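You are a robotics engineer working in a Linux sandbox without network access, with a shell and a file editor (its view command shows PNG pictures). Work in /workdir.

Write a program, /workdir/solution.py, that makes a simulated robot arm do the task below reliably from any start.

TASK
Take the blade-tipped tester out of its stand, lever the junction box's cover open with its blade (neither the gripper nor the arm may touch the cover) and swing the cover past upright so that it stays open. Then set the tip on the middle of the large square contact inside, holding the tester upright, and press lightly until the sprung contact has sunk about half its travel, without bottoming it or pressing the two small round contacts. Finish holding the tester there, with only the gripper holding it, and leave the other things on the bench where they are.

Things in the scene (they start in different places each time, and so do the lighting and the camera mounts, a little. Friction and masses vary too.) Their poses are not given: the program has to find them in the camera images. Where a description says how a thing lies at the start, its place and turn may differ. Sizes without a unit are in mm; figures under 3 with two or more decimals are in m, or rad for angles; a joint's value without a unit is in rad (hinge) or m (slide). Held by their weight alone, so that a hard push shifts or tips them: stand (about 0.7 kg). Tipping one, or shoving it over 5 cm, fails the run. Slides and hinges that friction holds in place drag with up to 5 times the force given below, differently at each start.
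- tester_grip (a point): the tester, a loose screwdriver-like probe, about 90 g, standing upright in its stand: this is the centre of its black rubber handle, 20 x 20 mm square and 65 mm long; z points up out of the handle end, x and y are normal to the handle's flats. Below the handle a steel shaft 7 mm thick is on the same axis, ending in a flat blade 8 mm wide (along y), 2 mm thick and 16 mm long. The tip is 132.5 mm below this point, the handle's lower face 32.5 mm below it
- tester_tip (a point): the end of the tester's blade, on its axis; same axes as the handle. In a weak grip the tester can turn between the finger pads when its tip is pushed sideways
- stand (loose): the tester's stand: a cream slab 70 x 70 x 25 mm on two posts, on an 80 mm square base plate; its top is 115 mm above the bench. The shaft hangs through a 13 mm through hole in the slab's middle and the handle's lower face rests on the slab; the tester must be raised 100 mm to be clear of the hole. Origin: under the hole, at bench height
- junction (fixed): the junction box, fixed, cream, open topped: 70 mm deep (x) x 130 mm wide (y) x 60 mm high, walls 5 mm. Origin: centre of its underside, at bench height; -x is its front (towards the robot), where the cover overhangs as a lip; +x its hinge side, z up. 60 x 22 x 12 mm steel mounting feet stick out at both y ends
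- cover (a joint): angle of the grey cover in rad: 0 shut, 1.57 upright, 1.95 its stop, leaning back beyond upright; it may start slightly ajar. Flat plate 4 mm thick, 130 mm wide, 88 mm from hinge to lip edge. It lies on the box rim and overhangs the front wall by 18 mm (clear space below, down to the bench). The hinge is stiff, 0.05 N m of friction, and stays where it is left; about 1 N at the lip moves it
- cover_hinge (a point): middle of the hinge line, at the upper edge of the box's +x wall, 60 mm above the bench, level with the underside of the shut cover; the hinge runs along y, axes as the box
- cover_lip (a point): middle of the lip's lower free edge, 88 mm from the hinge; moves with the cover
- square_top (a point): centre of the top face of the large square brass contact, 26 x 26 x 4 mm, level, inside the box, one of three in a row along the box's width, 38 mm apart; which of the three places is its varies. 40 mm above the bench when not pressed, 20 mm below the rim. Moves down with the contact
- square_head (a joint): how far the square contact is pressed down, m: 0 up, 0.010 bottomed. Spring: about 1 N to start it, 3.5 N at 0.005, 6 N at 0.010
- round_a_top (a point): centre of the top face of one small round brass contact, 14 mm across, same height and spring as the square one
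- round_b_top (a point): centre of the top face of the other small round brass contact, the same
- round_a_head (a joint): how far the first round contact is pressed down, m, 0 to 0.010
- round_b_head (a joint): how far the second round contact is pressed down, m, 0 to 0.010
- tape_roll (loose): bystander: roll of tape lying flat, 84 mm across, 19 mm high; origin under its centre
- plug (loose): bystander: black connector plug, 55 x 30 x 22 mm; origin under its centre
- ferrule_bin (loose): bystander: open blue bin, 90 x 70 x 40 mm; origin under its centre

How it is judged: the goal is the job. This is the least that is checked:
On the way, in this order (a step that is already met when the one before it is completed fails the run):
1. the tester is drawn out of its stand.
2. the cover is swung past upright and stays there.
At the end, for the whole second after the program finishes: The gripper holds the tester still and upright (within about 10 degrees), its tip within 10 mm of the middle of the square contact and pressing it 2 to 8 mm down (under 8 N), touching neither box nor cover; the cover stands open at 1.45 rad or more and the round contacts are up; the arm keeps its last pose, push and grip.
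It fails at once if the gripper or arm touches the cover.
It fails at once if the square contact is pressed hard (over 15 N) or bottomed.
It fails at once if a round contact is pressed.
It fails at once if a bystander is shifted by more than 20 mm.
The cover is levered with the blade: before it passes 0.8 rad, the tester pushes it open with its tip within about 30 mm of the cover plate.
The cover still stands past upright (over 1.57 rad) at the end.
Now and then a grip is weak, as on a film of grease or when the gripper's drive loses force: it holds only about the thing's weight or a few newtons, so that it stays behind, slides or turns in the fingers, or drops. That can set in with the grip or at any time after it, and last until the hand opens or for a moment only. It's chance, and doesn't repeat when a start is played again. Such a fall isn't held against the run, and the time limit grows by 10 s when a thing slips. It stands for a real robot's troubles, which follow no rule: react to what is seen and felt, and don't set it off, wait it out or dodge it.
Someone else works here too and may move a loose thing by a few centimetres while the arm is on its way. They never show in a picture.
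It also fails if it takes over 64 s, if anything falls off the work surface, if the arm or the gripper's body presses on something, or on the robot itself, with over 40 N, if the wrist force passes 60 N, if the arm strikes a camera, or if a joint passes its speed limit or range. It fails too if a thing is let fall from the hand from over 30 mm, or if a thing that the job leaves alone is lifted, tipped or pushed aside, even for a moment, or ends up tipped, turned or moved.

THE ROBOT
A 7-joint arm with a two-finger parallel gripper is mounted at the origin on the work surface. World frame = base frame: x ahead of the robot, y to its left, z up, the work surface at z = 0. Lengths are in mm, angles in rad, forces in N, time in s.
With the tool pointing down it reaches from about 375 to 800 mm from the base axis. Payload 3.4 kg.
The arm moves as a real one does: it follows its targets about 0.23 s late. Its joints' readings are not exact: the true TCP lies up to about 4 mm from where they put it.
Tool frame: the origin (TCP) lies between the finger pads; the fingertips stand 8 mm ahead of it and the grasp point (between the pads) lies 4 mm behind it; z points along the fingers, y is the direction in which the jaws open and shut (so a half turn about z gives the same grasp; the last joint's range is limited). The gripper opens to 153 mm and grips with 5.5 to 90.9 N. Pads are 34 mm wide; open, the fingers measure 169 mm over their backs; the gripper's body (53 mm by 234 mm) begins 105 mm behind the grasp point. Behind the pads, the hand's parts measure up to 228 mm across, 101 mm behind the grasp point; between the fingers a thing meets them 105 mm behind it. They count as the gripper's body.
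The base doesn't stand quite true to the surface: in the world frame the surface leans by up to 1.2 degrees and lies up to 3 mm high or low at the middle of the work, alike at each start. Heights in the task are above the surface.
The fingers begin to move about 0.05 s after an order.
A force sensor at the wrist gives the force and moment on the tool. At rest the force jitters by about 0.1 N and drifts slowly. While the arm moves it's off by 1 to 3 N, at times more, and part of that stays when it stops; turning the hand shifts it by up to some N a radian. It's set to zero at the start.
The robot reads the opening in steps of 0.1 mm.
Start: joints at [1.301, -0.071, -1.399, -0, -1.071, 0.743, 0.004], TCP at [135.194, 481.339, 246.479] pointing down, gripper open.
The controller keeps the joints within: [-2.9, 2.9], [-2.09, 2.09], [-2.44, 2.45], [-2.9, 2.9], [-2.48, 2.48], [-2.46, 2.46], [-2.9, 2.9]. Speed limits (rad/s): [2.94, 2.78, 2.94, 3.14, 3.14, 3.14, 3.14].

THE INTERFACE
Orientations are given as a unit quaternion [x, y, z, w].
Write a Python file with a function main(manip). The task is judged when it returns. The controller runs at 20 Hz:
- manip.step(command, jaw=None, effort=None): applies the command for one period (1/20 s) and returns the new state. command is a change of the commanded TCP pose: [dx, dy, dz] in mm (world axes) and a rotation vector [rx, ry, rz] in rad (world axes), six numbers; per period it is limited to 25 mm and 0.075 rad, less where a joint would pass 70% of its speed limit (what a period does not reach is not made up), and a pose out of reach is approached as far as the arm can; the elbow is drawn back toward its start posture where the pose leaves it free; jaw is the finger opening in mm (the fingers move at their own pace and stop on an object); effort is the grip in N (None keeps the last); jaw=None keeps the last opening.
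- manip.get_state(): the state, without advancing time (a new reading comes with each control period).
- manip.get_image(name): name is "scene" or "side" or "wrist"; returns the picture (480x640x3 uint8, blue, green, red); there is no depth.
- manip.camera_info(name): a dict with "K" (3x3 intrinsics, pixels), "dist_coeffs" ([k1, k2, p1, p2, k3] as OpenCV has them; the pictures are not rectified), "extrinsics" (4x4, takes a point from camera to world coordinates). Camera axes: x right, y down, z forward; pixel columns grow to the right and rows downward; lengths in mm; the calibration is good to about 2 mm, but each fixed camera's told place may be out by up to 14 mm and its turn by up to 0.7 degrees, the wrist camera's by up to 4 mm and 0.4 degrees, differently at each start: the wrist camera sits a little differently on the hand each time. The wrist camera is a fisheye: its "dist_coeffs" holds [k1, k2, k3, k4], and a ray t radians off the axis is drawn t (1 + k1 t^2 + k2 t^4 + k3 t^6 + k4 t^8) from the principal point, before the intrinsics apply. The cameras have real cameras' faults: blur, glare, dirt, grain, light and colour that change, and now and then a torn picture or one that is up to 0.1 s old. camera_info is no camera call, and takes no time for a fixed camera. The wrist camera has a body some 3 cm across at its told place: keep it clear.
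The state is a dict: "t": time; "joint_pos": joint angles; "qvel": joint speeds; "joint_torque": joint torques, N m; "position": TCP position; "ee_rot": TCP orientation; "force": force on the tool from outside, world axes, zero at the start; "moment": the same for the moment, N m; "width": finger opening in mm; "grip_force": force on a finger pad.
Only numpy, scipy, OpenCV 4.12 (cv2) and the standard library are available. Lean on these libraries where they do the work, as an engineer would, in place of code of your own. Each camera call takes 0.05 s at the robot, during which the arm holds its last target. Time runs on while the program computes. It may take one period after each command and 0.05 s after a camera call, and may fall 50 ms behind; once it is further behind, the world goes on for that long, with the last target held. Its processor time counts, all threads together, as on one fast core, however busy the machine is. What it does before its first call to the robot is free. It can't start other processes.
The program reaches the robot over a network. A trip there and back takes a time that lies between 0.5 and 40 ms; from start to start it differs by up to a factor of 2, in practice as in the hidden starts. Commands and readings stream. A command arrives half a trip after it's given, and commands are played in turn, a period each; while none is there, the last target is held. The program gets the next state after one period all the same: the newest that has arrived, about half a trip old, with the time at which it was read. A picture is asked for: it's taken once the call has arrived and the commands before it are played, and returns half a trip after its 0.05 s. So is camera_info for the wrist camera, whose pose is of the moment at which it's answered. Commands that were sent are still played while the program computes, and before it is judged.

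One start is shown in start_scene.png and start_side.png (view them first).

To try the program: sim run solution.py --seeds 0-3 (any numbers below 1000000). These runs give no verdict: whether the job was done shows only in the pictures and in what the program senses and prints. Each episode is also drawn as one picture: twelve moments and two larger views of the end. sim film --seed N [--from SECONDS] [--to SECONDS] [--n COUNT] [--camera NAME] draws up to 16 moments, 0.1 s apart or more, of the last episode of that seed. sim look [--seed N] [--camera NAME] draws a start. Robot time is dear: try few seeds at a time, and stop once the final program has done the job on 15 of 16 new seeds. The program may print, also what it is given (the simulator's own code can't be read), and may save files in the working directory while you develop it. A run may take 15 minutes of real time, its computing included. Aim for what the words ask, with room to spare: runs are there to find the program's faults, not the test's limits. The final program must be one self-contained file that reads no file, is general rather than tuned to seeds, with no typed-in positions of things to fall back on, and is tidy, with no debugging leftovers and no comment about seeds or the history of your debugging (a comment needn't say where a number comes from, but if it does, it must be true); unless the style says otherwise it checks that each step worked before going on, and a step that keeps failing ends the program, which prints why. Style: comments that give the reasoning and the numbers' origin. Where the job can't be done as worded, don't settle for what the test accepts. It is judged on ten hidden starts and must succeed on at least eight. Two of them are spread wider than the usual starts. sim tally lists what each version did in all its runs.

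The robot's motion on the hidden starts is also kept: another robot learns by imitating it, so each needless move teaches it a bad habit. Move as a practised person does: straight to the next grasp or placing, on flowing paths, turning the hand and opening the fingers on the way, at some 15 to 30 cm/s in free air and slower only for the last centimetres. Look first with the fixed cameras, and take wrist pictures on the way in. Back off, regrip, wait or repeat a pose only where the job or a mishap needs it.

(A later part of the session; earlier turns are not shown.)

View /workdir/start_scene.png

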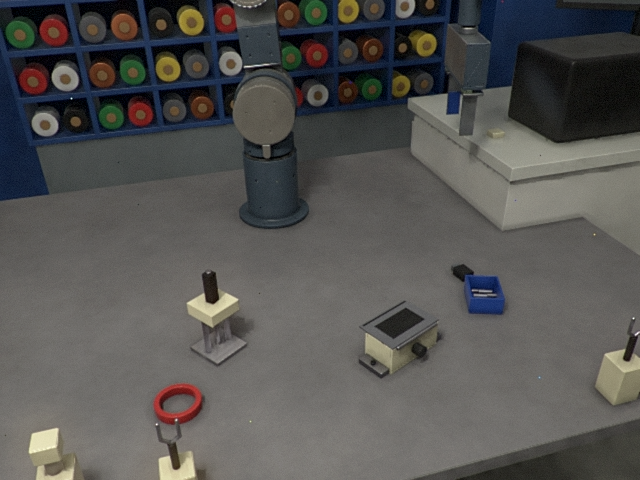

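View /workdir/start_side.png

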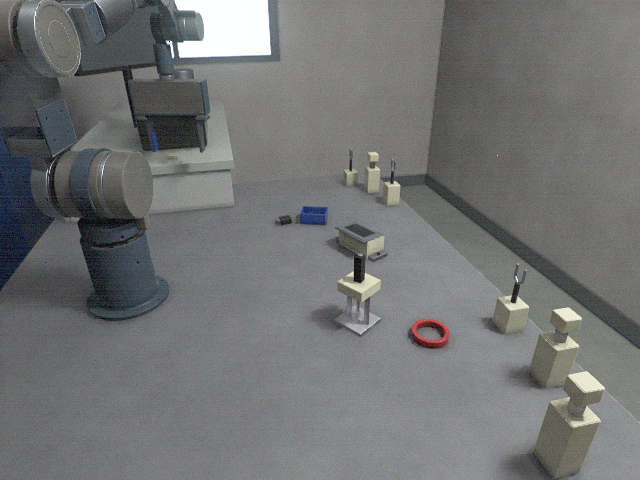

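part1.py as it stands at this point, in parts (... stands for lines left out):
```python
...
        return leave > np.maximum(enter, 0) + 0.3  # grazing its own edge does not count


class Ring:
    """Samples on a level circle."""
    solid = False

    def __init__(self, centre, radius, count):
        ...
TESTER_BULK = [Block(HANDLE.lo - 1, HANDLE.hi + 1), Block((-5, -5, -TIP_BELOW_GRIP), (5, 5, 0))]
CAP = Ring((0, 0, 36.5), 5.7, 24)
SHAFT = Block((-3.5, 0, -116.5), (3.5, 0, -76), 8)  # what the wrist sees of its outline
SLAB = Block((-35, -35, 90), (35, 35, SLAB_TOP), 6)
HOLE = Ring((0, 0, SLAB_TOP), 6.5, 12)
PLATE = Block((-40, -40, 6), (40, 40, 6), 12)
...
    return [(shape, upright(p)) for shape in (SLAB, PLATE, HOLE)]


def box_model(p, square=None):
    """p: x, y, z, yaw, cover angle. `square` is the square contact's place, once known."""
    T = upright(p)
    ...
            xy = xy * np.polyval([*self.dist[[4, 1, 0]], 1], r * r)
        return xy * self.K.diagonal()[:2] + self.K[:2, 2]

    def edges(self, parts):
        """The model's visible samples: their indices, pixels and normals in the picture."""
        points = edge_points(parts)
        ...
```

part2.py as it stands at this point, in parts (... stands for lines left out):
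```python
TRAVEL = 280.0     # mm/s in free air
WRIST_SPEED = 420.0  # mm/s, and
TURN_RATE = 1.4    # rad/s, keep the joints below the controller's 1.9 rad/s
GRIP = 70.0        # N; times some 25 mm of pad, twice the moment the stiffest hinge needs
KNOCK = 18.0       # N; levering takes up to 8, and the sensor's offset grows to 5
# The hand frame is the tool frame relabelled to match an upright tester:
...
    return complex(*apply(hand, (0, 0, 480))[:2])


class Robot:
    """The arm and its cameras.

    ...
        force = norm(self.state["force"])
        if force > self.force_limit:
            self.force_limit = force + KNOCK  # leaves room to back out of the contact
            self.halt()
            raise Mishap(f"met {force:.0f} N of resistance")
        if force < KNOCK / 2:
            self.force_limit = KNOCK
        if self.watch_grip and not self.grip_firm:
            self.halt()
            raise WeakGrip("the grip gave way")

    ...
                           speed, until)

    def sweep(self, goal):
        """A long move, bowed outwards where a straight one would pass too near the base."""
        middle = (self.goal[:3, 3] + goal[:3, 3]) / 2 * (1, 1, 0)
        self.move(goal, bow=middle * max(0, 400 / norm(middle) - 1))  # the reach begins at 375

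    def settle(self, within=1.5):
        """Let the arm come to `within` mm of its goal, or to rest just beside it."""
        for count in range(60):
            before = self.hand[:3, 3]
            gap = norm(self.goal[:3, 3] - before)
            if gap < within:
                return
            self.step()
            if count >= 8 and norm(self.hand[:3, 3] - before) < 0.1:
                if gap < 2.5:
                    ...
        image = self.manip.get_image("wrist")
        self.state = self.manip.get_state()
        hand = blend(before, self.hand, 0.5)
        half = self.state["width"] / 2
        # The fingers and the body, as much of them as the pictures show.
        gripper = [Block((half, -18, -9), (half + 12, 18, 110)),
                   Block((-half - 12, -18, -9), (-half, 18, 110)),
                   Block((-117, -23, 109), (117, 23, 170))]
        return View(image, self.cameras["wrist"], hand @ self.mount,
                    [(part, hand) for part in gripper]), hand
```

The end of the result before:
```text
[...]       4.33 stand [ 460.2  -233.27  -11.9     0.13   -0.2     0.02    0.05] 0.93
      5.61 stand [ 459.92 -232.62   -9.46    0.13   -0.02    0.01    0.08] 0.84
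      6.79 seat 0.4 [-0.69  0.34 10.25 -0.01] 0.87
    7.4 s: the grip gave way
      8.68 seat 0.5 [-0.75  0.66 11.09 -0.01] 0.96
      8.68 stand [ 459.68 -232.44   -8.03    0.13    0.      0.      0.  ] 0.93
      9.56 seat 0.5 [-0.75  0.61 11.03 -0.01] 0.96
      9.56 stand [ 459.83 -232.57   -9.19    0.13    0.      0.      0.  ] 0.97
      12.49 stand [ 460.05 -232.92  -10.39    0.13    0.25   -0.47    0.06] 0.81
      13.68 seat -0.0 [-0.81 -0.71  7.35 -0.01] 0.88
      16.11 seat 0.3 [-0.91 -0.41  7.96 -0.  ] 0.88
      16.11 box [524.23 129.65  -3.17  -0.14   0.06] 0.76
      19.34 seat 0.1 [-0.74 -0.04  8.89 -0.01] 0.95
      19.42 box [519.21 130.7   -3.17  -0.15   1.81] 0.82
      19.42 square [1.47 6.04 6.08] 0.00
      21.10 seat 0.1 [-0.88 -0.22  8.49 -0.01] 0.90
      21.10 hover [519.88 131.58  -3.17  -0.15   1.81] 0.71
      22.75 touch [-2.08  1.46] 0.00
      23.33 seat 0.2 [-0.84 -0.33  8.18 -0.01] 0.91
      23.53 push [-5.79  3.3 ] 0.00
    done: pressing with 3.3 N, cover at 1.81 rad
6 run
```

```bash
cd /workdir; python3 - <<'E'
from ed import sub
sub('part3.py',('''        """All three contacts''',"    # Steps"),'''        """The square has a dark mark, 7 mm across, in its middle; the round ones are plain.

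        That shows even where glare has washed out the brass and its outline.
        """
        def red(points):
            uv = view.project(apply(upright(self.box), points)).astype(np.float32)
            return cv2.remap(view.smooth, uv[None], None, cv2.INTER_LINEAR)[0, :, 2]

        def mark(centre):
            around = np.percentile(red(centre + ROUND.points * 0.8), 20)
            return 1 - red(centre + ROUND.points * 0.2).mean() / around

        shifts = list(product(range(-2, 3), range(-2, 3), [0]))
        marks = [max(mark(place + shift) for shift in shifts) for place in CONTACTS]
        LOG('square', np.array(marks), 0)
        _, second, best = sorted(marks)
        if best < 0.04 or best < 2 * second:
            raise Mishap("cannot tell which contact is the square one")
        self.square = int(np.argmax(marks))

''',
"abs(off[1, 0]) < 0.1","abs(off[1, 0]) < 0.2",
'''        # The box stands on the same bench, whose height the stand has just shown.
        self.box[2] -= apply(inv(upright(self.stand)), self.box[:3])[2]
''','',
'''        """Measure the box, its cover being near one of `angles`. Returns the picture."""
''','''        """Measure the box, its cover being near one of `angles`. Returns the picture.

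        One picture gives the box's distance only to some 5 mm, so its height is taken from
        the stand, which shares its bench, and may depart from that by about `leeway`.
        """
        self.box[2] = self.bench_height(self.box)
''',"def look_at_box(self, angles):","def look_at_box(self, angles, leeway=0):","(10, 10, 0, 0.1, 0.1)","(10, 10, leeway, 0.1, 0.1)",
"np.arange(0, 2, 0.15))","np.arange(0, 2, 0.15), leeway=0.7)",
"    def holding(self",'''    def bench_height(self, p):
        return p[2] - apply(inv(upright(self.stand)), p[:3])[2]

    def holding(self''')
E
sed -i 's/(0,4,12,14)/(0,2,3,4,5,6,7,12,14)/; s/print(n,p)/print(sd,n,p)/' t5.py; python3 t5.py; python3 ov.py 2,3,5,6,7,14,0,4 hover 1; python3 plot.py 2,5,7 force,grip_force
```

View /workdir/a.png

View /workdir/p.png

```text
0 square [-0.01 -0.01  0.19]
0 square [-0.01 -0.01  0.25]
2 square [-0.04 -0.03  0.36]
3 square [ 0.42 -0.08 -0.09]
4 square [-0.06  0.32 -0.05]
5 square [-0.09 -0.08  0.48]
6 square [-0.07 -0.04  0.26]
7 square [ 0.47 -0.04 -0.07]
12 square [-0.18  0.43 -0.06]
12 square [-0.18  0.45 -0.07]
14 square [-0.05 -0.03  0.36]
14 square [-0.03 -0.01  0.33]
```

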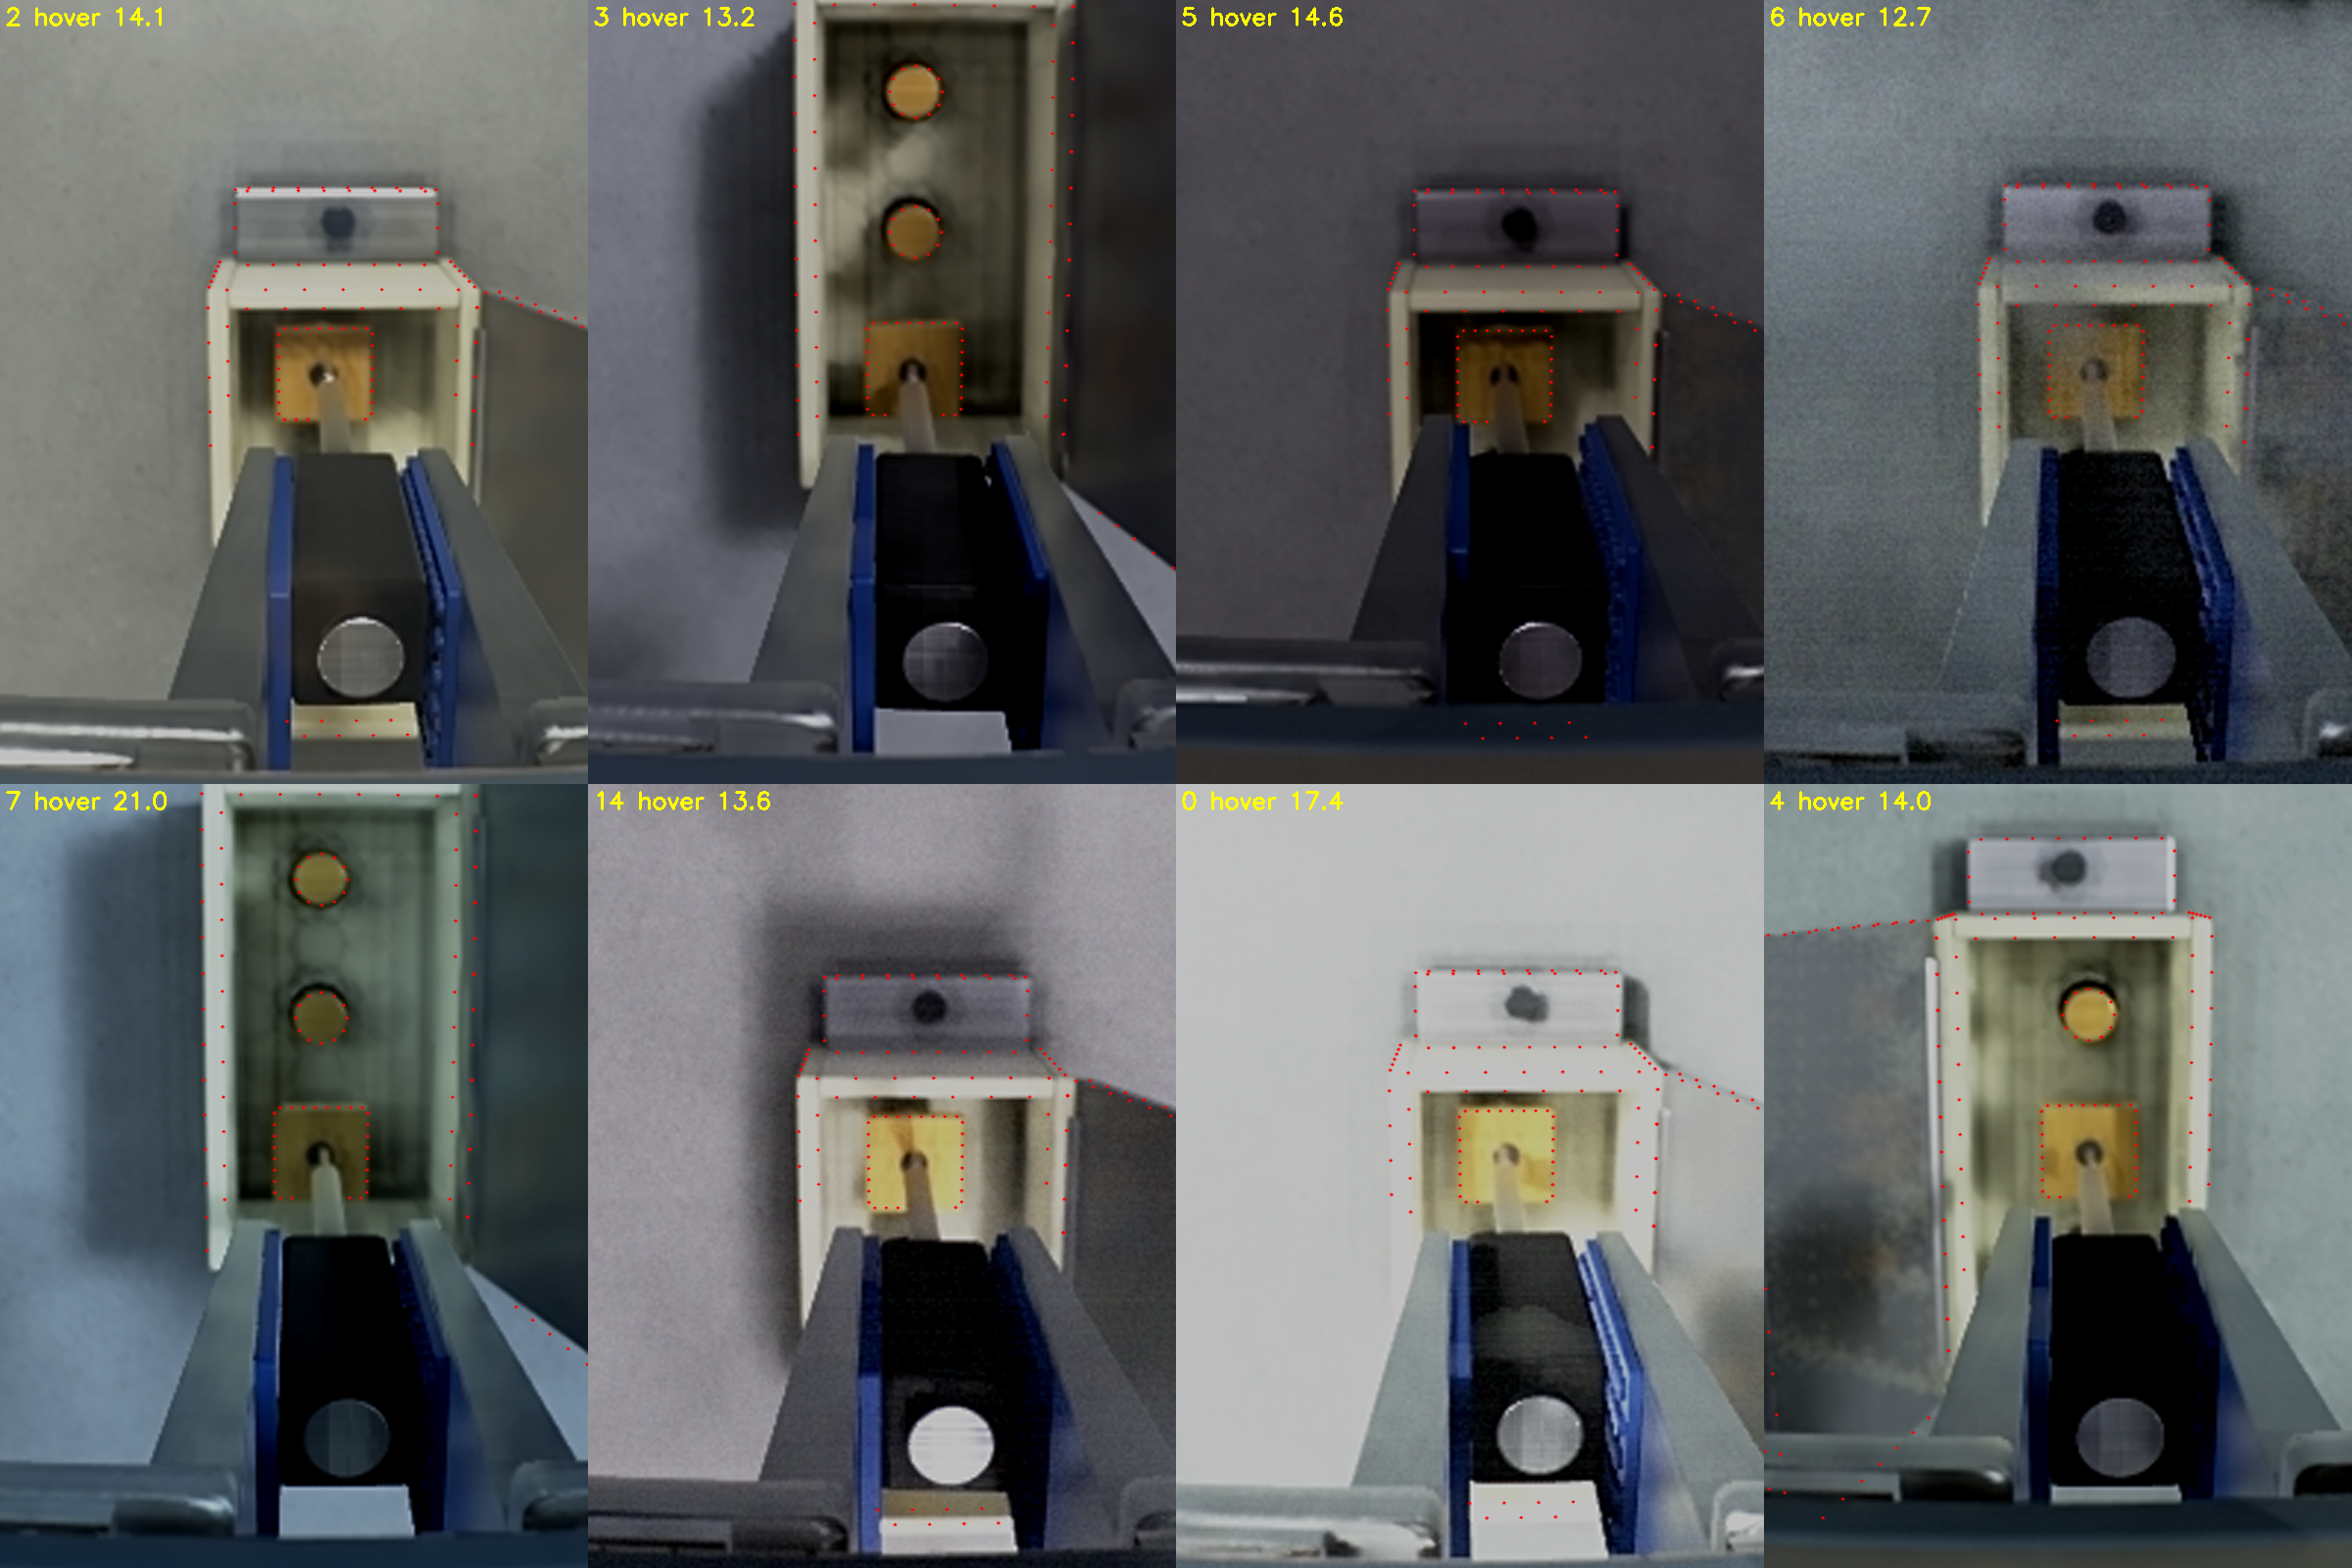

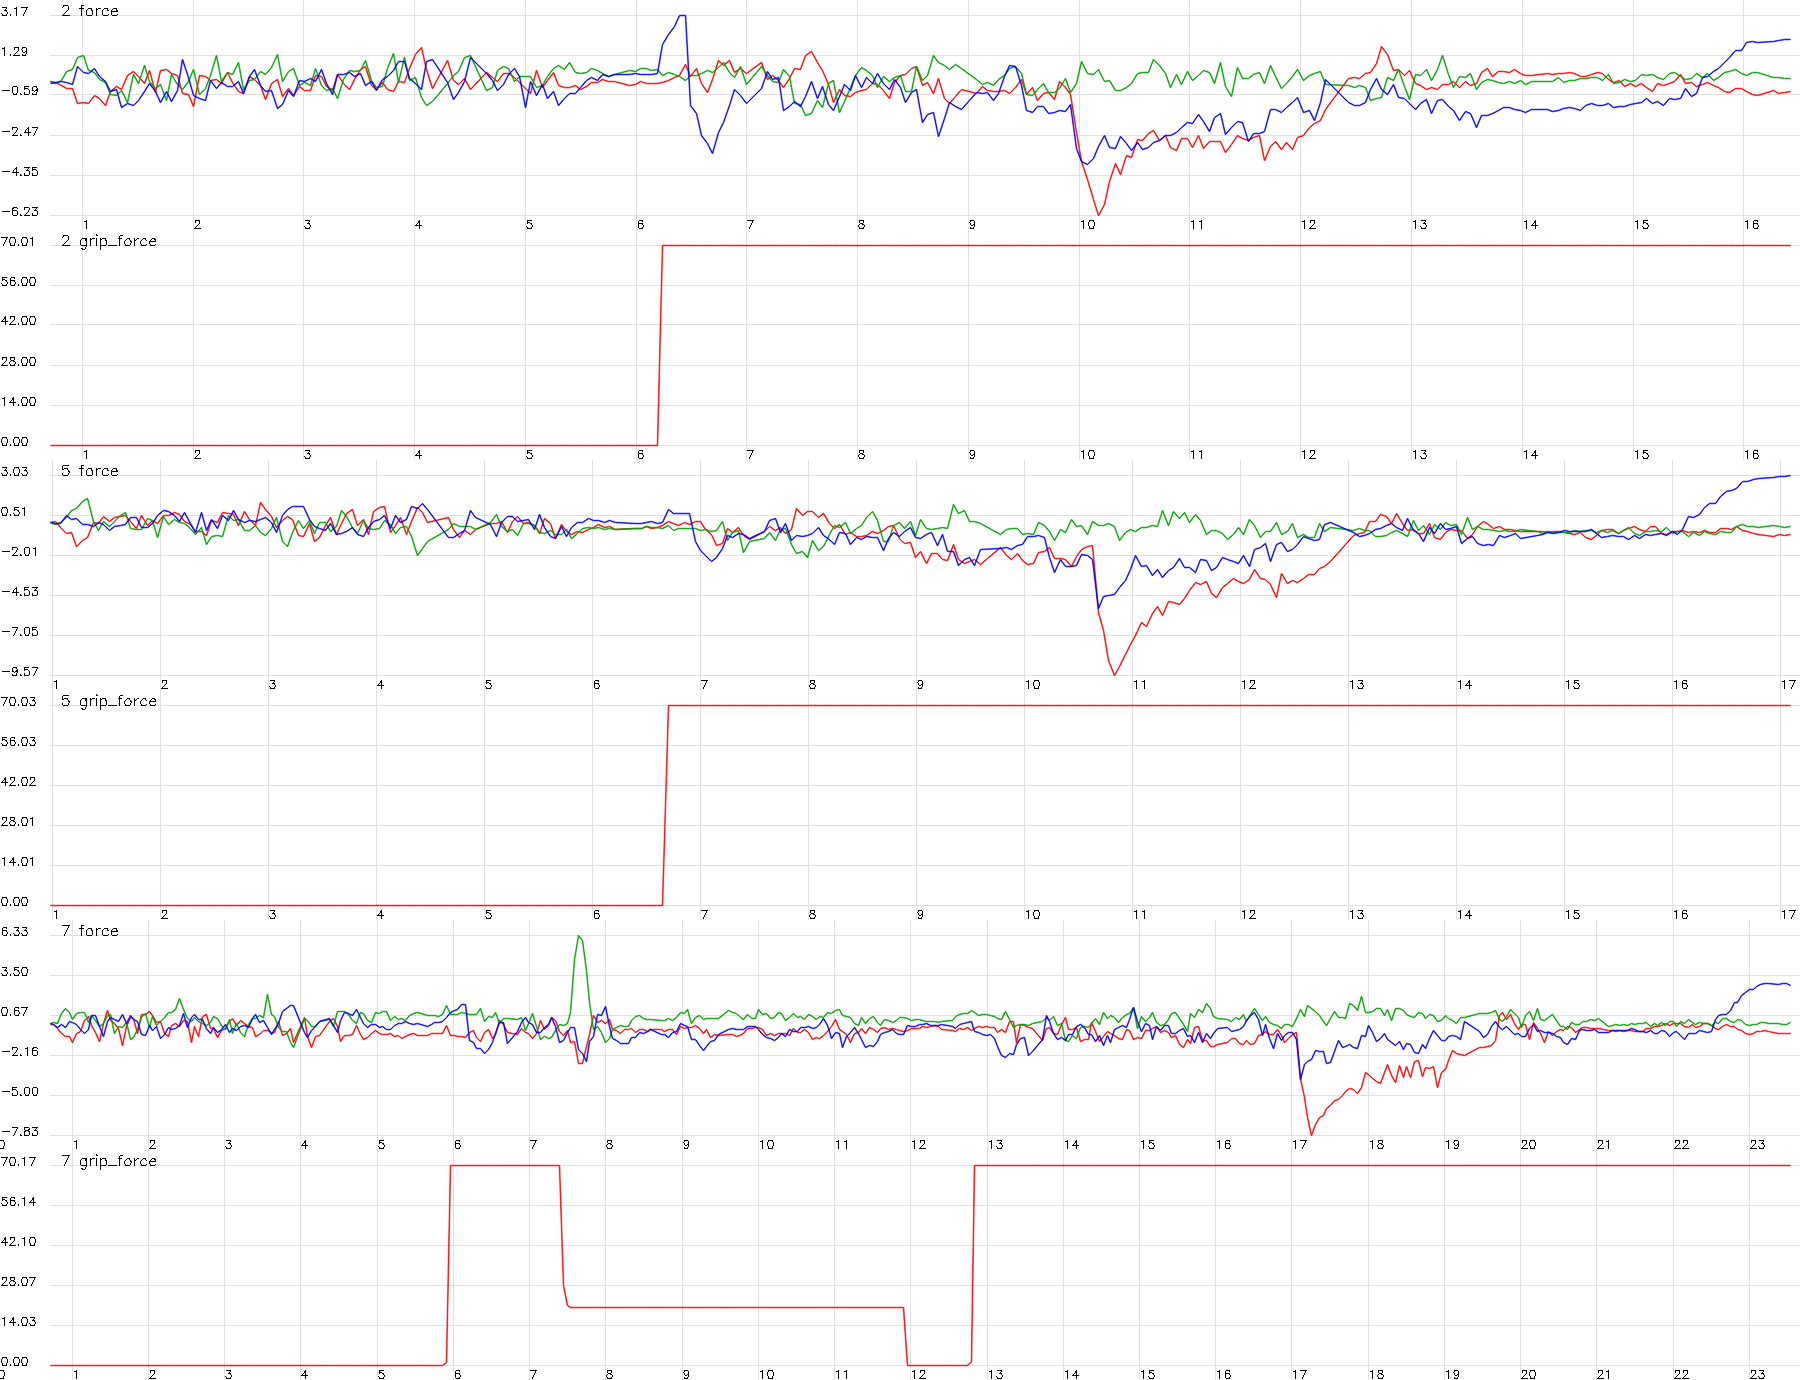

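```bash
cd /workdir; python3 - <<'E'
from ed import sub
sub('part1.py',"SLAB = Block(",'''LYING_SHAFT = Block((-3.5, 0, -116.5), (3.5, 0, -32.5), 4)
FLAT_BLADE, EDGE_BLADE = (Block((-w, 0, -TIP_BELOW_GRIP), (w, 0, -118), 1.2) for w in (4, 1))
SLAB = Block(''',
"def box_model(",'''def lying_grip(p):
    """The handle of a tester lying on the bench at x, y, z, yaw, its tip towards +y."""
    return upright(p) @ pose((0, 0, 10), (np.pi / 2, 0, 0))


def lying_model(p):
    return [(HANDLE, lying_grip(p)), (LYING_SHAFT, lying_grip(p))]


def gripper_model(hand, opening):
    """The body and the two fingers, as the wrist pictures show them."""
    half = opening / 2
    return [(Block((-117, -23, 109), (117, 23, 170)), hand),
            (Block((half, -18, -9), (half + 12, 18, 110)), hand),
            (Block((-half - 12, -18, -9), (-half, 18, 110)), hand)]


def box_model(''',
'''

class Ring:''','''
    def comes_within(self, T, points, margin):
        p = apply(inv(T), points)
        return ((p > self.lo - margin) & (p < self.hi + margin)).all(1).any()


class Ring:''',
"    def edges(self, parts):",'''    def colours(self, points):
        """The smoothed picture's blue, green and red at a list or a grid of points."""
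        grid = np.reshape(points, (-1, *np.shape(points)[-2:]))
        uv = self.project(grid.reshape(-1, 3)).reshape(len(grid), -1, 2).astype(np.float32)
        return cv2.remap(self.smooth, uv, None, cv2.INTER_LINEAR,
                         borderMode=cv2.BORDER_REPLICATE).reshape(np.shape(points))

    def edges(self, parts):''')
sub('part2.py',('        half = self.state["width"] / 2',"[(part, hand) for part in gripper]), hand"),'''        gripper = gripper_model(hand, self.state["width"])
        return View(image, self.cameras["wrist"], hand @ self.mount, ''',"[(part, hand) for part in gripper]), hand","gripper), hand",
'''            self.halt()
            raise WeakGrip("the grip gave way")''','''            raise WeakGrip("the grip gave way")  # no halt: the jerk could shake the tester out''',
('''        """A long move, bowed''',"    def settle"),'''        """A long move, bowed outwards where a straight one would pass too near the base."""
        middle = (self.goal[:3, 3] + goal[:3, 3]) / 2
        bow = middle * (1, 1, 0) * max(0, NEAREST / norm(middle[:2]) - 1)
        begin, end = last_joint(self.goal), last_joint(goal)
        if abs(end - begin) > 2.6:  # the shorter way round might run the last joint into its stop
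            yaw = np.arctan2(middle[1], middle[0]) - np.pi / 2 - (begin + end) / 2
            self.move(upright([*(middle + bow), yaw]))
            self.move(goal)
        else:
            self.move(goal, bow=bow)

''',
"GRIP = 70.0","NEAREST = 400.0    # mm from the base; the downward reach begins at 375\nGRIP = 70.0",
"class Robot:",'''def last_joint(hand):
    """Roughly the last joint's angle: 0 when the jaws' axis is square to the arm's plane."""
    across = wrist_point(hand) * -1j
    x, y, _ = np.array([across.real, across.imag, 0]) @ hand[:3, :3]
    return np.arctan2(y, x)


def reachable(hand):
    """Whether the last joint and the elbow stay clear of their stops.

    The shoulder's height and the hand's length come from a fit to logged joint angles.
    """
    stretch = norm(apply(hand, (0, 0, 380)) - (0, 0, 305))
    return abs(last_joint(hand)) < 2.65 and 240 < stretch < 820


class Robot:''')
sub('part3.py',("def last_joint","class Job"),"",
'''        self.turn_at_stand = self.turn_at_box = 0
''','''        self.turn_at_stand = self.turn_at_box = 0  # 0 or pi: which side the camera is on
        self.fallen = False
        self.slid = False              # the tester has moved in the present grip
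''',
('''        # If one way round suits''',"    def look_in_hand"),'''    def choose_turns(self):
        """Either way round gives the same grasp; best is one that suits stand and box alike."""
        at_box = [self.lever_tip(0) @ inv(TO_TIP), self.lever_tip(SWING_TO) @ inv(TO_TIP)]

        def cost(turns):
            first, second = (pose(rotvec=(0, 0, turn)) for turn in turns)
            hands = [standing_grip(self.stand) @ first] + [hand @ second for hand in at_box]
            joints = [last_joint(hand) for hand in hands]
            return (sum(not reachable(hand) for hand in hands),
                    np.abs(np.diff(joints)).max() > 2.6, turns[0] != turns[1])

        self.turn_at_stand, self.turn_at_box = min(product((0, np.pi), repeat=2), key=cost)

    def look_at_stand(self, view, model=stand_model):
        """The stand is loose and may have been moved, so it is sought afresh each time."""
        prior = self.stand * (1, 1, 1, 1, 0, 0, 1)
        guesses = [prior + (0, 0, 0, turn, 0, 0, 0) for turn in (0, -0.25, 0.25)]
        depth = 8 if model is stand_model else 0.5  # by the time it is empty, its height is known
        p, support = search(view, model, guesses, 70, (10, 10, depth, 0.2, 1.5, 1.5, 0.1))
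        LOG('stand', p, support, view, model(p))
        if support > SEEN:
            self.stand = p
        return support > SEEN

''',
('''    def look_in_hand''',"    def look_at_box"),'''    def look_in_hand(self, view, hand):
        """Measure the tester's seat in the fingers. True if it has moved."""
        def model(p):
            return [(shape, hand @ T) for shape, T in seat_model(p)]

        def cap_row(p):
            return view.project(apply(hand @ seat_frame(p), CAP.points))[:, 1].mean()

        gripper, view.blockers = view.blockers, view.blockers[:1]  # fingers hide none of it
        wide = (12, 6, 3, 2)
        p, support = fit(view, model, self.seat, (3, 2, 8, 0.02), reaches=wide)
        # The cap moves by about a pixel for each mm that the handle slides.
        moved = support < SEEN or abs(cap_row(p) - cap_row(self.seat)) > 3
        LOG('seat %.1f' % (cap_row(p) - cap_row(self.seat)), p, support, view, model(p))
        if moved:
            starts = [self.seat + (0, 0, slid, 0) for slid in range(-50, 21, 10)] + \\
                     [self.seat + (0, 0, 0, swing) for swing in (-0.3, 0.3)]
            p, support = max((fit(view, model, self.seat, (1, 2, 25, 0.1), start, wide)
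                              for start in starts), key=lambda f: f[1])
            LOG('reseat', p, support, view, model(p))
            if support > SEEN:
                self.seat = p
        else:  # closing the jaws centred the handle; the rest is better known from the stand
            self.seat = np.r_[p[0], self.seat[1:]]
        view.blockers = gripper + [(part, hand @ seat_frame(self.seat)) for part in TESTER_BULK]
        return moved

    def look_holding(self):
        """A wrist picture, in which the tester is first seen to sit as it did."""
        seat = self.seat
        for _ in range(2):  # one picture may be torn
            self.seat = seat
            view, hand = self.robot.wrist_view()
            if not self.look_in_hand(view, hand):
                return view
        self.slid = True
        raise WeakGrip("the tester slid in the fingers")

''',
('''            uv = view.project(apply(upright(self.box), points))''',"        def mark"),'''            return view.colours(apply(upright(self.box), points))[:, 2]

''',
'''    # Steps
''','''    def find_fallen(self, view, near):
        """Seek the lying tester among the dark patches on a 2 mm map of the bench round `near`."""
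        steps = np.arange(-280, 281, 2.0)
        grid = apply(upright([*near[:2], self.bench_height(near), 0]),
                     np.dstack(np.meshgrid(steps, steps, 0)))
        light = view.colours(grid + (0, 0, 15)).max(2)
        dark = cv2.morphologyEx(np.uint8(light < 0.7 * np.median(light)), cv2.MORPH_OPEN,
                                np.ones((4, 4)))
        guesses = []
        for outline in cv2.findContours(dark, cv2.RETR_LIST, cv2.CHAIN_APPROX_SIMPLE)[0]:
            (column, row), sides, angle = cv2.minAreaRect(outline)
            if 20 < max(sides) < 70:
                guesses += [(*grid[int(row), int(column)], np.radians(angle + turn))
                            for turn in range(0, 360, 15)]
        if not guesses:
            return None
        p, support = search(view, lying_model, guesses, 25, (5, 5, 0, 0.2), keep=4)
        LOG('fallen', p, support, view, lying_model(p))
        return p if support > 0.6 else None  # more than the plug, which has no shaft, can show

    # Steps
''',
('''        robot.jaw = 100''',"    def carry"),'''        self.choose_turns()
        off = inv(self.grasp_pose()) @ robot.hand
        if norm(off[:2, 3]) > 20 or off[0, 0] < 0.9:  # else it is a regrip, on the spot
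            robot.jaw = 100  # clears the handle even if it stands 35 mm from where it was seen
            robot.sweep(self.grasp_pose(above=125))
            seen = False
            for above in (80, 60):  # the fingertips pass the handle's top at 53
                robot.move(self.grasp_pose(above), 150)
                seen |= self.look_at_stand(robot.wrist_view()[0])
            if not seen:
                raise Mishap("the wrist camera does not show the tester in its stand")
        robot.jaw = 70
        for _ in range(4):
            robot.move(self.grasp_pose(), 150)
            robot.settle()
            seen = self.look_at_stand(robot.wrist_view()[0])
            off = inv(self.grasp_pose()) @ robot.goal
            # The shaft has 3 mm of play in the hole; the pads have 7 to spare on each side.
            if seen and (np.abs(off[:3, 3]) < (2.5, 4, 6)).all() and abs(off[1, 0]) < 0.2:
                break
        else:
            raise Mishap("cannot line the fingers up with the handle")
        robot.set_jaw(0)
        self.seat = np.r_[(inv(robot.hand) @ standing_grip(self.stand))[:3, 3], 0]
        self.slid, robot.watch_grip = False, True
        robot.move(robot.goal @ pose((0, 0, 135)), 200)
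        self.look_holding()  # the arm lags, so the shaft is still in the hole if it has slipped
        robot.settle(within=30)  # now the tip has risen the 100 mm that free it

''',
('''    def carry''',"    def open_cover"),'''    def carry(self, goal, height, until=lambda: False):
        """Go to `goal`, on an arc that has the tip at least `height` above the bench halfway."""
        robot = self.robot
        if abs(last_joint(goal) - last_joint(robot.goal)) > 2.6:  # turn about well above things
            robot.sweep(pose((0, 0, max(0, 330 - goal[2, 3]))) @ goal)
            return robot.move(goal, until=until)
        middle = (blend(robot.goal, goal, 0.5) @ seat_frame(self.seat) @ TO_TIP)[:3, 3]
        rise = max(0, self.bench_height(middle) + height - middle[2])
        return robot.move(goal, bow=(0, 0, rise), until=until)

''',
"robot.move(self.over_contact(10), 120)  # twice the camera's error in depth","robot.move(self.over_contact(8), 120)  # twice what the joints can be out",
"min(height(), 7)","min(height(), 5)",
('''    def back_off''',"def main"),'''    def back_off(self):
        """Take the tip out from under the cover or out of the box, and above the rim."""
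        robot, box = self.robot, upright(self.box)
        x, y, z = apply(inv(box) @ robot.goal @ seat_frame(self.seat) @ TO_TIP, (0, 0, 0))
        if abs(x) < 110 and abs(y) < 100:
            if x < -35 or z > 70:
                robot.move(pose(-20 * box[:3, 0]) @ robot.goal, 120)
            robot.move(pose((0, 0, max(0, 100 - z))) @ robot.goal, 150)
            robot.settle(within=30)

    def check_held(self):
        if self.robot.state["width"] < 5:
            raise WeakGrip("the tester has left the fingers")

    def lower_into_stand(self):
        """From just above the hole, or part way in, stand the tester in it and let go."""
        robot = self.robot
        zero = robot.resting_force(2)

        def blocked():
            return robot.state["force"][2] - zero > 3

        if (inv(self.over_hole(0)) @ robot.hand)[2, 3] > -5:
            # The blade has 2.5 mm of room all round; the camera errs most along its own y.
            for aside in ((0, 0), (0, 3.5), (0, -3.5), (3.5, 0), (-3.5, 0), (0, 7), (0, -7)):
                self.stand[4:6] = apply(pose(rotvec=(0, 0, self.stand[6])), (*aside, 0))[:2]
                robot.move(self.over_hole(6), 100)
                robot.settle()
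                if not robot.move(self.over_hole(-20), 30, until=blocked):
                    break
                robot.halt()
            else:
                raise WeakGrip("the tip does not find the hole")
            if abs(self.seat[3]) < 0.6:  # a slippery handle yields to the slab without a push
                robot.settle(within=4)
                rise = self.seat[2]
                if self.look_in_hand(*robot.wrist_view()) and self.seat[2] > rise + 6:
                    robot.move(self.over_hole(20), 100)
                    raise WeakGrip("the tip missed the hole")
        robot.move(self.over_hole(-75), 120)
        if robot.move(self.over_hole(-95), 50, until=blocked):  # it settles the last 5 mm itself
            robot.halt()
        robot.settle(within=2.5)
        robot.set_jaw(50)
        self.seat = None

    def renew_grip(self):
        """Only opening the hand is sure to end a weak grip, and for that the stand is needed."""
        robot = self.robot

        def recovered():
            return robot.grip_firm and not self.slid

        x, y, z = apply(inv(upright(self.stand)), self.tip[:3, 3])
        if np.hypot(x, y) > 8 or z > SLAB_TOP - 25:
            self.back_off()
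            self.carry(self.over_hole(40), 170 if np.hypot(x, y) > 100 else 0,
                       until=lambda: recovered() or robot.state["width"] < 5)
            self.check_held()
            if recovered():  # the force came back on the way, before anything slid
                self.look_holding()
                robot.watch_grip = True
                return
            robot.settle(within=3)
            view, hand = robot.wrist_view()
            self.check_held()
            self.look_in_hand(view, hand)
            if not self.look_at_stand(view, empty_stand_model):
                raise WeakGrip("the wrist camera does not show the stand")
        self.lower_into_stand()

    def seek_tester(self):
        """With empty fingers: the tester's place on the bench, or None if it is in its stand."""
        robot = self.robot
        robot.jaw = 150  # out of the camera's way
        spot = apply(robot.hand, (0, 0, -60))
        if norm(spot[:2] - self.stand[:2]) < 150:
            robot.move(self.grasp_pose(above=100))
            robot.settle(within=3)
            view, _ = robot.wrist_view()
            if self.look_at_stand(view) and view.support(stand_model(self.stand)[2:]) > 0.55:
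                return None
        robot.move(pose((0, 0, max(0, 240 - robot.goal[2, 3]))) @ robot.goal)
        for aside in (0, -0.4, 0.4):  # about the base: some 20 cm to either side
            bearing = np.arctan2(spot[1], spot[0]) + aside
            place = max(norm(spot[:2]), NEAREST) * np.array([np.cos(bearing), np.sin(bearing)])
            yaw = bearing + np.pi * (last_joint(robot.goal) > 0)
            robot.sweep(upright([*place, 280, yaw]))
            robot.settle(within=3)
            lying = self.find_fallen(robot.wrist_view()[0], robot.goal[:3, 3])
            if lying is not None:
                return lying
        raise Failure("the tester fell, and is not seen lying flat on the bench")

    def pick_up(self, lying):
        """Lift the tester off the bench and stand it in the stand, to be grasped as before.

        The more the hand leans towards the handle's end now, the less it must at the stand.
        """
        robot = self.robot
        things = edge_points(empty_stand_model(self.stand) + box_model(self.box))

        def grasp(lean, turn, above=0):
            corner = 8 * np.cos(lean) + 17 * np.sin(lean)  # the pads' lowest point below the TCP
            return (upright(lying) @ pose((0, 0, corner + 3 + above), (lean, 0, 0))
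                    @ pose(rotvec=(0, 0, turn)))

        def possible(hand):
            return reachable(hand) and norm(apply(hand, (0, 0, 380))[:2]) > 280 and not any(
                part.comes_within(T, things, 8) for part, T in gripper_model(hand, 44))

        ways = [way for way in product((0.7, 0.5, 0.3, 0.1), (0, np.pi)) if possible(grasp(*way))]
        if not ways:
            raise Failure("the fallen tester lies where the hand cannot get at it")
        lean, turn = ways[0]
        robot.sweep(grasp(lean, turn, above=170))
        robot.jaw = 70
        robot.move(grasp(lean, turn, above=45))
        robot.settle()
        view, _ = robot.wrist_view()
        lying, support = search(view, lying_model, [lying], 20, (5, 5, 0, 0.1), shrink=1)
        flat, on_edge = (view.support([(blade, lying_grip(lying))])
                         for blade in (FLAT_BLADE, EDGE_BLADE))
        LOG('fallen %.1f %.1f flat %.2f edge %.2f' % (lean, turn, flat, on_edge), lying, support, view, lying_model(lying))
        if support < SEEN:
            raise Mishap("lost sight of the fallen tester")
        robot.jaw = 44
        robot.move(grasp(lean, turn, above=12), 100)
        zero = robot.resting_force(3)
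        if robot.move(grasp(lean, turn), 25, until=lambda: robot.state["force"][2] - zero > 4):
            robot.halt()
        robot.settle()
        robot.set_jaw(0)
        if not robot.grip_firm:
            robot.set_jaw(44)
            raise Mishap("got no firm hold of the fallen tester")
        self.seat = np.r_[(inv(robot.hand) @ lying_grip(lying))[:3, 3] * (0, 1, 1),
                          (np.pi / 2 - lean) * np.cos(turn)] + (self.jaw_middle, 0, 0, 0)
        self.fallen, self.slid, self.blade_across = False, True, flat > on_edge
        robot.move(pose((0, 0, 270)) @ robot.goal)

        # At the stand the arm has room to lean sideways, away from the box, but not inwards.
        outward = complex(*self.stand[:2])
        away = -np.sign(np.angle(complex(*self.box[:2]) / outward))
        self.turn_at_stand = turn
        self.stand[4:] = 0, 0, np.angle(outward) + 1.4 * away + np.pi / 2 - self.stand[3]

    def recover(self, mishap):
        """Bring things back to where one of the three steps can begin."""
        robot = self.robot
        if isinstance(mishap, WeakGrip):
            robot.watch_grip = False
        if self.seat is not None and robot.state["width"] < 15:
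            self.seat, self.fallen = None, True
        if self.fallen:
            lying = self.seek_tester()
            if lying is not None:
                self.pick_up(lying)
            self.fallen = False
        if self.seat is None:
            return
        if robot.watch_grip:
            self.back_off()
            return
        slanted = abs(self.seat[3]) > 0.6
        self.renew_grip()
        if slanted:  # leave the handle upwards, to come down on it squarely
            self.stand[6] += self.blade_across * np.pi / 2
            robot.move(pose((0, 0, 90)) @ robot.goal)

    def run(self):
        mishaps = []
        while len(mishaps) < 7:
            try:
                if mishaps:
                    self.recover(mishaps[-1])
                if self.box is None:
                    self.survey()
                if self.seat is None:
                    self.take_tester()
                if self.box[4] < STAYS_OPEN:
                    self.open_cover()
                self.press_contact()
                return
            except Mishap as mishap:
                print(f"{self.robot.state['t']:.1f} s: {mishap}")
                mishaps.append(mishap)
        raise Failure(f"too many mishaps, the last being: {mishaps[-1]}")


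''',
('''    def over_hole''',"    def over_contact"),'''    def over_hole(self, height):
        """The hand's pose that holds the tip `height` above the slab's top."""
        return self.holding(standing_grip(self.stand) @ pose((0, 0, height - 32.5)),
                            self.turn_at_stand)

''',
'''        self.fallen = False
        self.slid = False ''','''        self.jaw_middle = 0.0          # where the wrist camera sees the jaws meet, along x
        self.fallen = False            # the tester is out of the hand and has to be found
        self.blade_across = False      # it was picked up by the flats square to the blade
        self.slid = False ''',
"            self.seat = np.r_[p[0], self.seat[1:]]","            self.jaw_middle, self.seat = p[0], np.r_[p[0], self.seat[1:]]",
'''            self.look_in_hand(view, hand)
            if not self.look_at_stand''','''            if not self.slanted:
                self.look_in_hand(view, hand)
            if not self.look_at_stand''',
"if abs(self.seat[3]) < 0.6:","if not self.slanted:","slanted = abs(self.seat[3]) > 0.6","slanted = self.slanted",
"    def bench_height",'''    @property
    def slanted(self):
        """Held across the fingers, as picked off the bench; the wrist does not see its cap."""
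        return abs(self.seat[3]) > 0.6

    def bench_height''',
"or off[0, 0] < 0.9:","or off.diagonal().min() < 0.9:",
"if (inv(self.over_hole(0)) @ robot.hand)[2, 3] > -5:","if robot.hand[2, 3] > self.over_hole(-5)[2, 3]:")
E
./go.sh 8-15 part1.py part2.py part3.py | grep -v -e drawn -e printed -e ' seat -\?0\.'
```

```text
seed 8: ran (17.11 s, 0.53 s of it while the program computed)
  peaks (forces smoothed over 0.04 s; joint_speed as a share of its limit): {'wrist_N': 5.65, 'joint_speed': 0.28}
      3.83 stand [ 499.66 -147.43  -12.76   -0.4     0.33    0.08   -0.13] 0.86
      4.22 stand [ 499.19 -146.9   -11.14   -0.4     0.34    0.18   -0.13] 0.83
      5.45 stand [ 499.23 -146.61   -8.27   -0.4     0.74   -0.04   -0.11] 0.74
      6.68 seat -1.0 [-1.11 -0.54  8.74 -0.01] 0.77
      8.67 seat -1.5 [-0.59 -0.98  7.72 -0.01] 0.75
      8.67 box [606.16 192.18  -1.49   0.13   0.06] 0.83
      11.85 seat -1.2 [-0.87 -0.16  9.24 -0.  ] 0.69
      11.91 box [603.77 192.66  -1.43   0.13   1.84] 0.87
      11.91 square [-0.05 -0.03  0.39] 0.00
      13.69 seat -1.2 [-1.08 -0.26  9.21 -0.01] 0.73
      13.69 hover [604.15 191.86  -1.43   0.12   1.84] 0.81
      14.99 touch [-0.62  1.37] 0.00
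      15.57 seat -1.1 [-1.04 -0.32  9.16 -0.01] 0.73
      15.78 push [-4.3   3.16] 0.00
    done: pressing with 3.2 N, cover at 1.84 rad
seed 9: ran (19.42 s, 0.53 s of it while the program computed)
  peaks (forces smoothed over 0.04 s; joint_speed as a share of its limit): {'wrist_N': 3.57, 'joint_speed': 0.36}
      3.81 stand [ 479.86 -162.82  -11.32    0.14    0.24   -0.26    0.16] 0.84
      4.15 stand [ 479.69 -163.13  -10.39    0.15    0.23   -0.36    0.17] 0.86
      5.45 stand [ 479.74 -163.38   -8.92    0.14    0.33   -0.65    0.19] 0.75
    6.0 s: the grip gave way
      7.95 stand [ 481.05 -162.97   -8.63    0.14    0.91    0.01    0.22] 0.76
      9.19 seat -1.0 [ 2.11  0.68  7.72 -0.  ] 0.92
      10.78 box [680.24  29.57  -3.47   0.03   0.09] 0.76
      14.03 box [676.75  29.9   -3.77   0.02   1.81] 0.81
      14.08 square [-0.07  0.32 -0.07] 0.00
      15.93 seat -1.0 [ 1.96  0.89  8.1  -0.  ] 0.90
      15.93 hover [677.08  29.39  -3.77   0.02   1.82] 0.82
      17.28 touch [-1.    1.36] 0.00
      18.08 push [-4.69  3.87] 0.00
    done: pressing with 3.9 N, cover at 1.82 rad
seed 10: ran (20.16 s, 0.51 s of it while the program computed)
  peaks (forces smoothed over 0.04 s; joint_speed as a share of its limit): {'wrist_N': 4.15, 'joint_speed': 0.38}
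      3.95 stand [ 443.89 -247.5   -16.44   -0.28    0.68    0.33   -0.02] 0.89
      4.33 stand [ 443.46 -247.7   -17.02   -0.28    0.73   -0.08   -0.05] 0.91
      5.62 stand [ 444.34 -246.67  -14.35   -0.28    0.9    -0.4    -0.04] 0.78
    6.3 s: the grip gave way
      7.95 stand [ 443.32 -246.72  -15.17   -0.28   -1.56   -0.59   -0.03] 0.74
      8.48 stand [ 443.26 -246.55  -15.18   -0.28   -1.4    -0.86   -0.  ] 0.79
      11.63 box [574.01 -13.93  -8.97  -0.29   0.01] 0.84
      14.97 box [567.44 -10.94 -10.08  -0.3    1.9 ] 0.87
      14.97 square [-0.08 -0.04  0.35] 0.00
      16.70 hover [568.6  -11.85 -10.08  -0.3    1.91] 0.82
      18.05 touch [-1.17  1.42] 0.00
      18.83 push [-4.88  3.11] 0.00
    done: pressing with 3.1 N, cover at 1.91 rad
seed 11: ran (17.62 s, 0.51 s of it while the program computed)
  peaks (forces smoothed over 0.04 s; joint_speed as a share of its limit): {'wrist_N': 6.77, 'joint_speed': 0.43}
      3.91 stand [ 513.87 -197.82  -14.47    0.35    0.31    0.12   -0.09] 0.94
      4.24 stand [ 513.64 -197.53  -13.28    0.35    0.17   -0.02   -0.09] 0.94
      5.53 stand [ 513.38 -197.29   -9.59    0.36   -0.24    0.21   -0.09] 0.88
      8.54 box [519.56  49.08  -5.27   0.02   0.09] 0.85
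      11.74 box [516.97  49.89  -5.11   0.02   1.84] 0.89
      11.74 square [ 0.32 -0.06 -0.08] 0.00
      13.43 hover [516.85  50.54  -5.11   0.02   1.83] 0.87
      14.68 touch [-0.2   1.67] 0.00
      15.46 push [-3.62  2.99] 0.00
      16.29 push [-4.47  3.37] 0.00
    done: pressing with 3.4 N, cover at 1.83 rad
seed 12: ran (17.32 s, 0.53 s of it while the program computed)
  peaks (forces smoothed over 0.04 s; joint_speed as a share of its limit): {'wrist_N': 4.37, 'joint_speed': 0.43}
      3.81 stand [ 488.96 -181.92  -11.15    0.91    0.41   -0.24    0.25] 0.76
      4.13 stand [ 488.69 -181.51  -10.5     0.92    0.02   -0.31    0.23] 0.85
      5.41 stand [ 489.43 -181.49   -6.64    0.92    0.27   -0.43    0.26] 0.76
      9.06 box [432.17 205.69  -0.86   0.28   0.1 ] 0.81
      12.15 box [429.99 205.37  -0.07   0.28   1.79] 0.74
      12.15 square [-0.22  0.45 -0.08] 0.00
      13.78 hover [429.88 205.3   -0.07   0.29   1.8 ] 0.80
      15.22 touch [-2.15  1.38] 0.00
      16.00 push [-5.95  3.54] 0.00
    done: pressing with 3.5 N, cover at 1.80 rad
seed 13: ran (17.82 s, 0.52 s of it while the program computed)
  peaks (forces smoothed over 0.04 s; joint_speed as a share of its limit): {'wrist_N': 5.27, 'joint_speed': 0.44}
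      4.32 stand [ 479.72 -321.33  -13.26    0.4    -0.25   -0.41   -0.12] 0.84
      4.64 stand [ 479.41 -321.24  -11.75    0.4    -0.53   -0.39   -0.14] 0.85
      5.92 stand [ 479.82 -322.08  -10.33    0.41   -0.28   -0.71   -0.13] 0.76
      7.16 seat -1.6 [ 2.77 -1.15  7.34  0.  ] 0.84
      9.43 seat -1.4 [ 2.72 -0.97  8.   -0.  ] 0.83
      9.43 box [653.48  17.69  -2.46  -0.21   0.09] 0.81
      12.62 seat -1.6 [ 2.6  -0.66  8.44 -0.  ] 0.89
      12.68 box [649.07  19.83  -3.    -0.22   1.82] 0.84
      12.68 square [-0.05  0.35 -0.05] 0.00
      14.46 seat -1.7 [ 2.48 -0.55  8.92 -0.  ] 0.91
      14.46 hover [648.89  19.48  -3.    -0.22   1.84] 0.81
      15.66 touch [0.23 1.36] 0.00
      16.28 seat -1.7 [ 2.49 -0.6   8.9  -0.01] 0.90
      16.48 push [-3.45  3.07] 0.00
    done: pressing with 3.1 N, cover at 1.84 rad
seed 14: ran (16.43 s, 0.56 s of it while the program computed)
  peaks (forces smoothed over 0.04 s; joint_speed as a share of its limit): {'wrist_N': 5.73, 'joint_speed': 0.35}
      3.79 stand [ 437.3  -164.37  -10.58    0.33    0.23   -0.2     0.02] 0.83
      4.12 stand [ 437.36 -163.43   -9.62    0.33    0.31   -0.32    0.05] 0.84
      5.36 stand [ 437.41 -163.64   -6.36    0.32    0.51    0.34    0.11] 0.80
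      8.12 box [528.62 125.86  -0.7    0.48   0.09] 0.79
      11.31 box [528.33 123.02  -0.51   0.49   1.81] 0.87
      11.31 square [-0.05 -0.02  0.3 ] 0.00
      12.98 hover [528.73 122.77  -0.51   0.48   1.82] 0.79
      14.33 touch [-1.18  1.31] 0.00
      15.11 push [-4.9   3.27] 0.00
    done: pressing with 3.3 N, cover at 1.82 rad
seed 15: ran (17.29 s, 0.56 s of it while the program computed)
  peaks (forces smoothed over 0.04 s; joint_speed as a share of its limit): {'wrist_N': 6.84, 'joint_speed': 0.39}
      3.90 stand [ 432.89 -199.75  -11.14   -0.1     0.41    0.58   -0.01] 0.75
      4.23 stand [ 432.56 -199.43  -10.52   -0.1     0.48    0.42   -0.02] 0.79
      5.47 stand [ 433.69 -198.7    -7.44   -0.1     0.46    0.4     0.05] 0.75
      8.98 box [536.19 134.01  -0.93  -0.35   0.05] 0.78
      12.19 box [533.5  135.68  -0.73  -0.35   1.83] 0.86
      12.19 square [-0.04 -0.04  0.38] 0.00
      13.93 hover [534.85 135.11  -0.73  -0.35   1.83] 0.76
      15.18 touch [-0.16  1.32] 0.00
      15.96 push [-3.88  3.2 ] 0.00
    done: pressing with 3.2 N, cover at 1.83 rad
8 run
```

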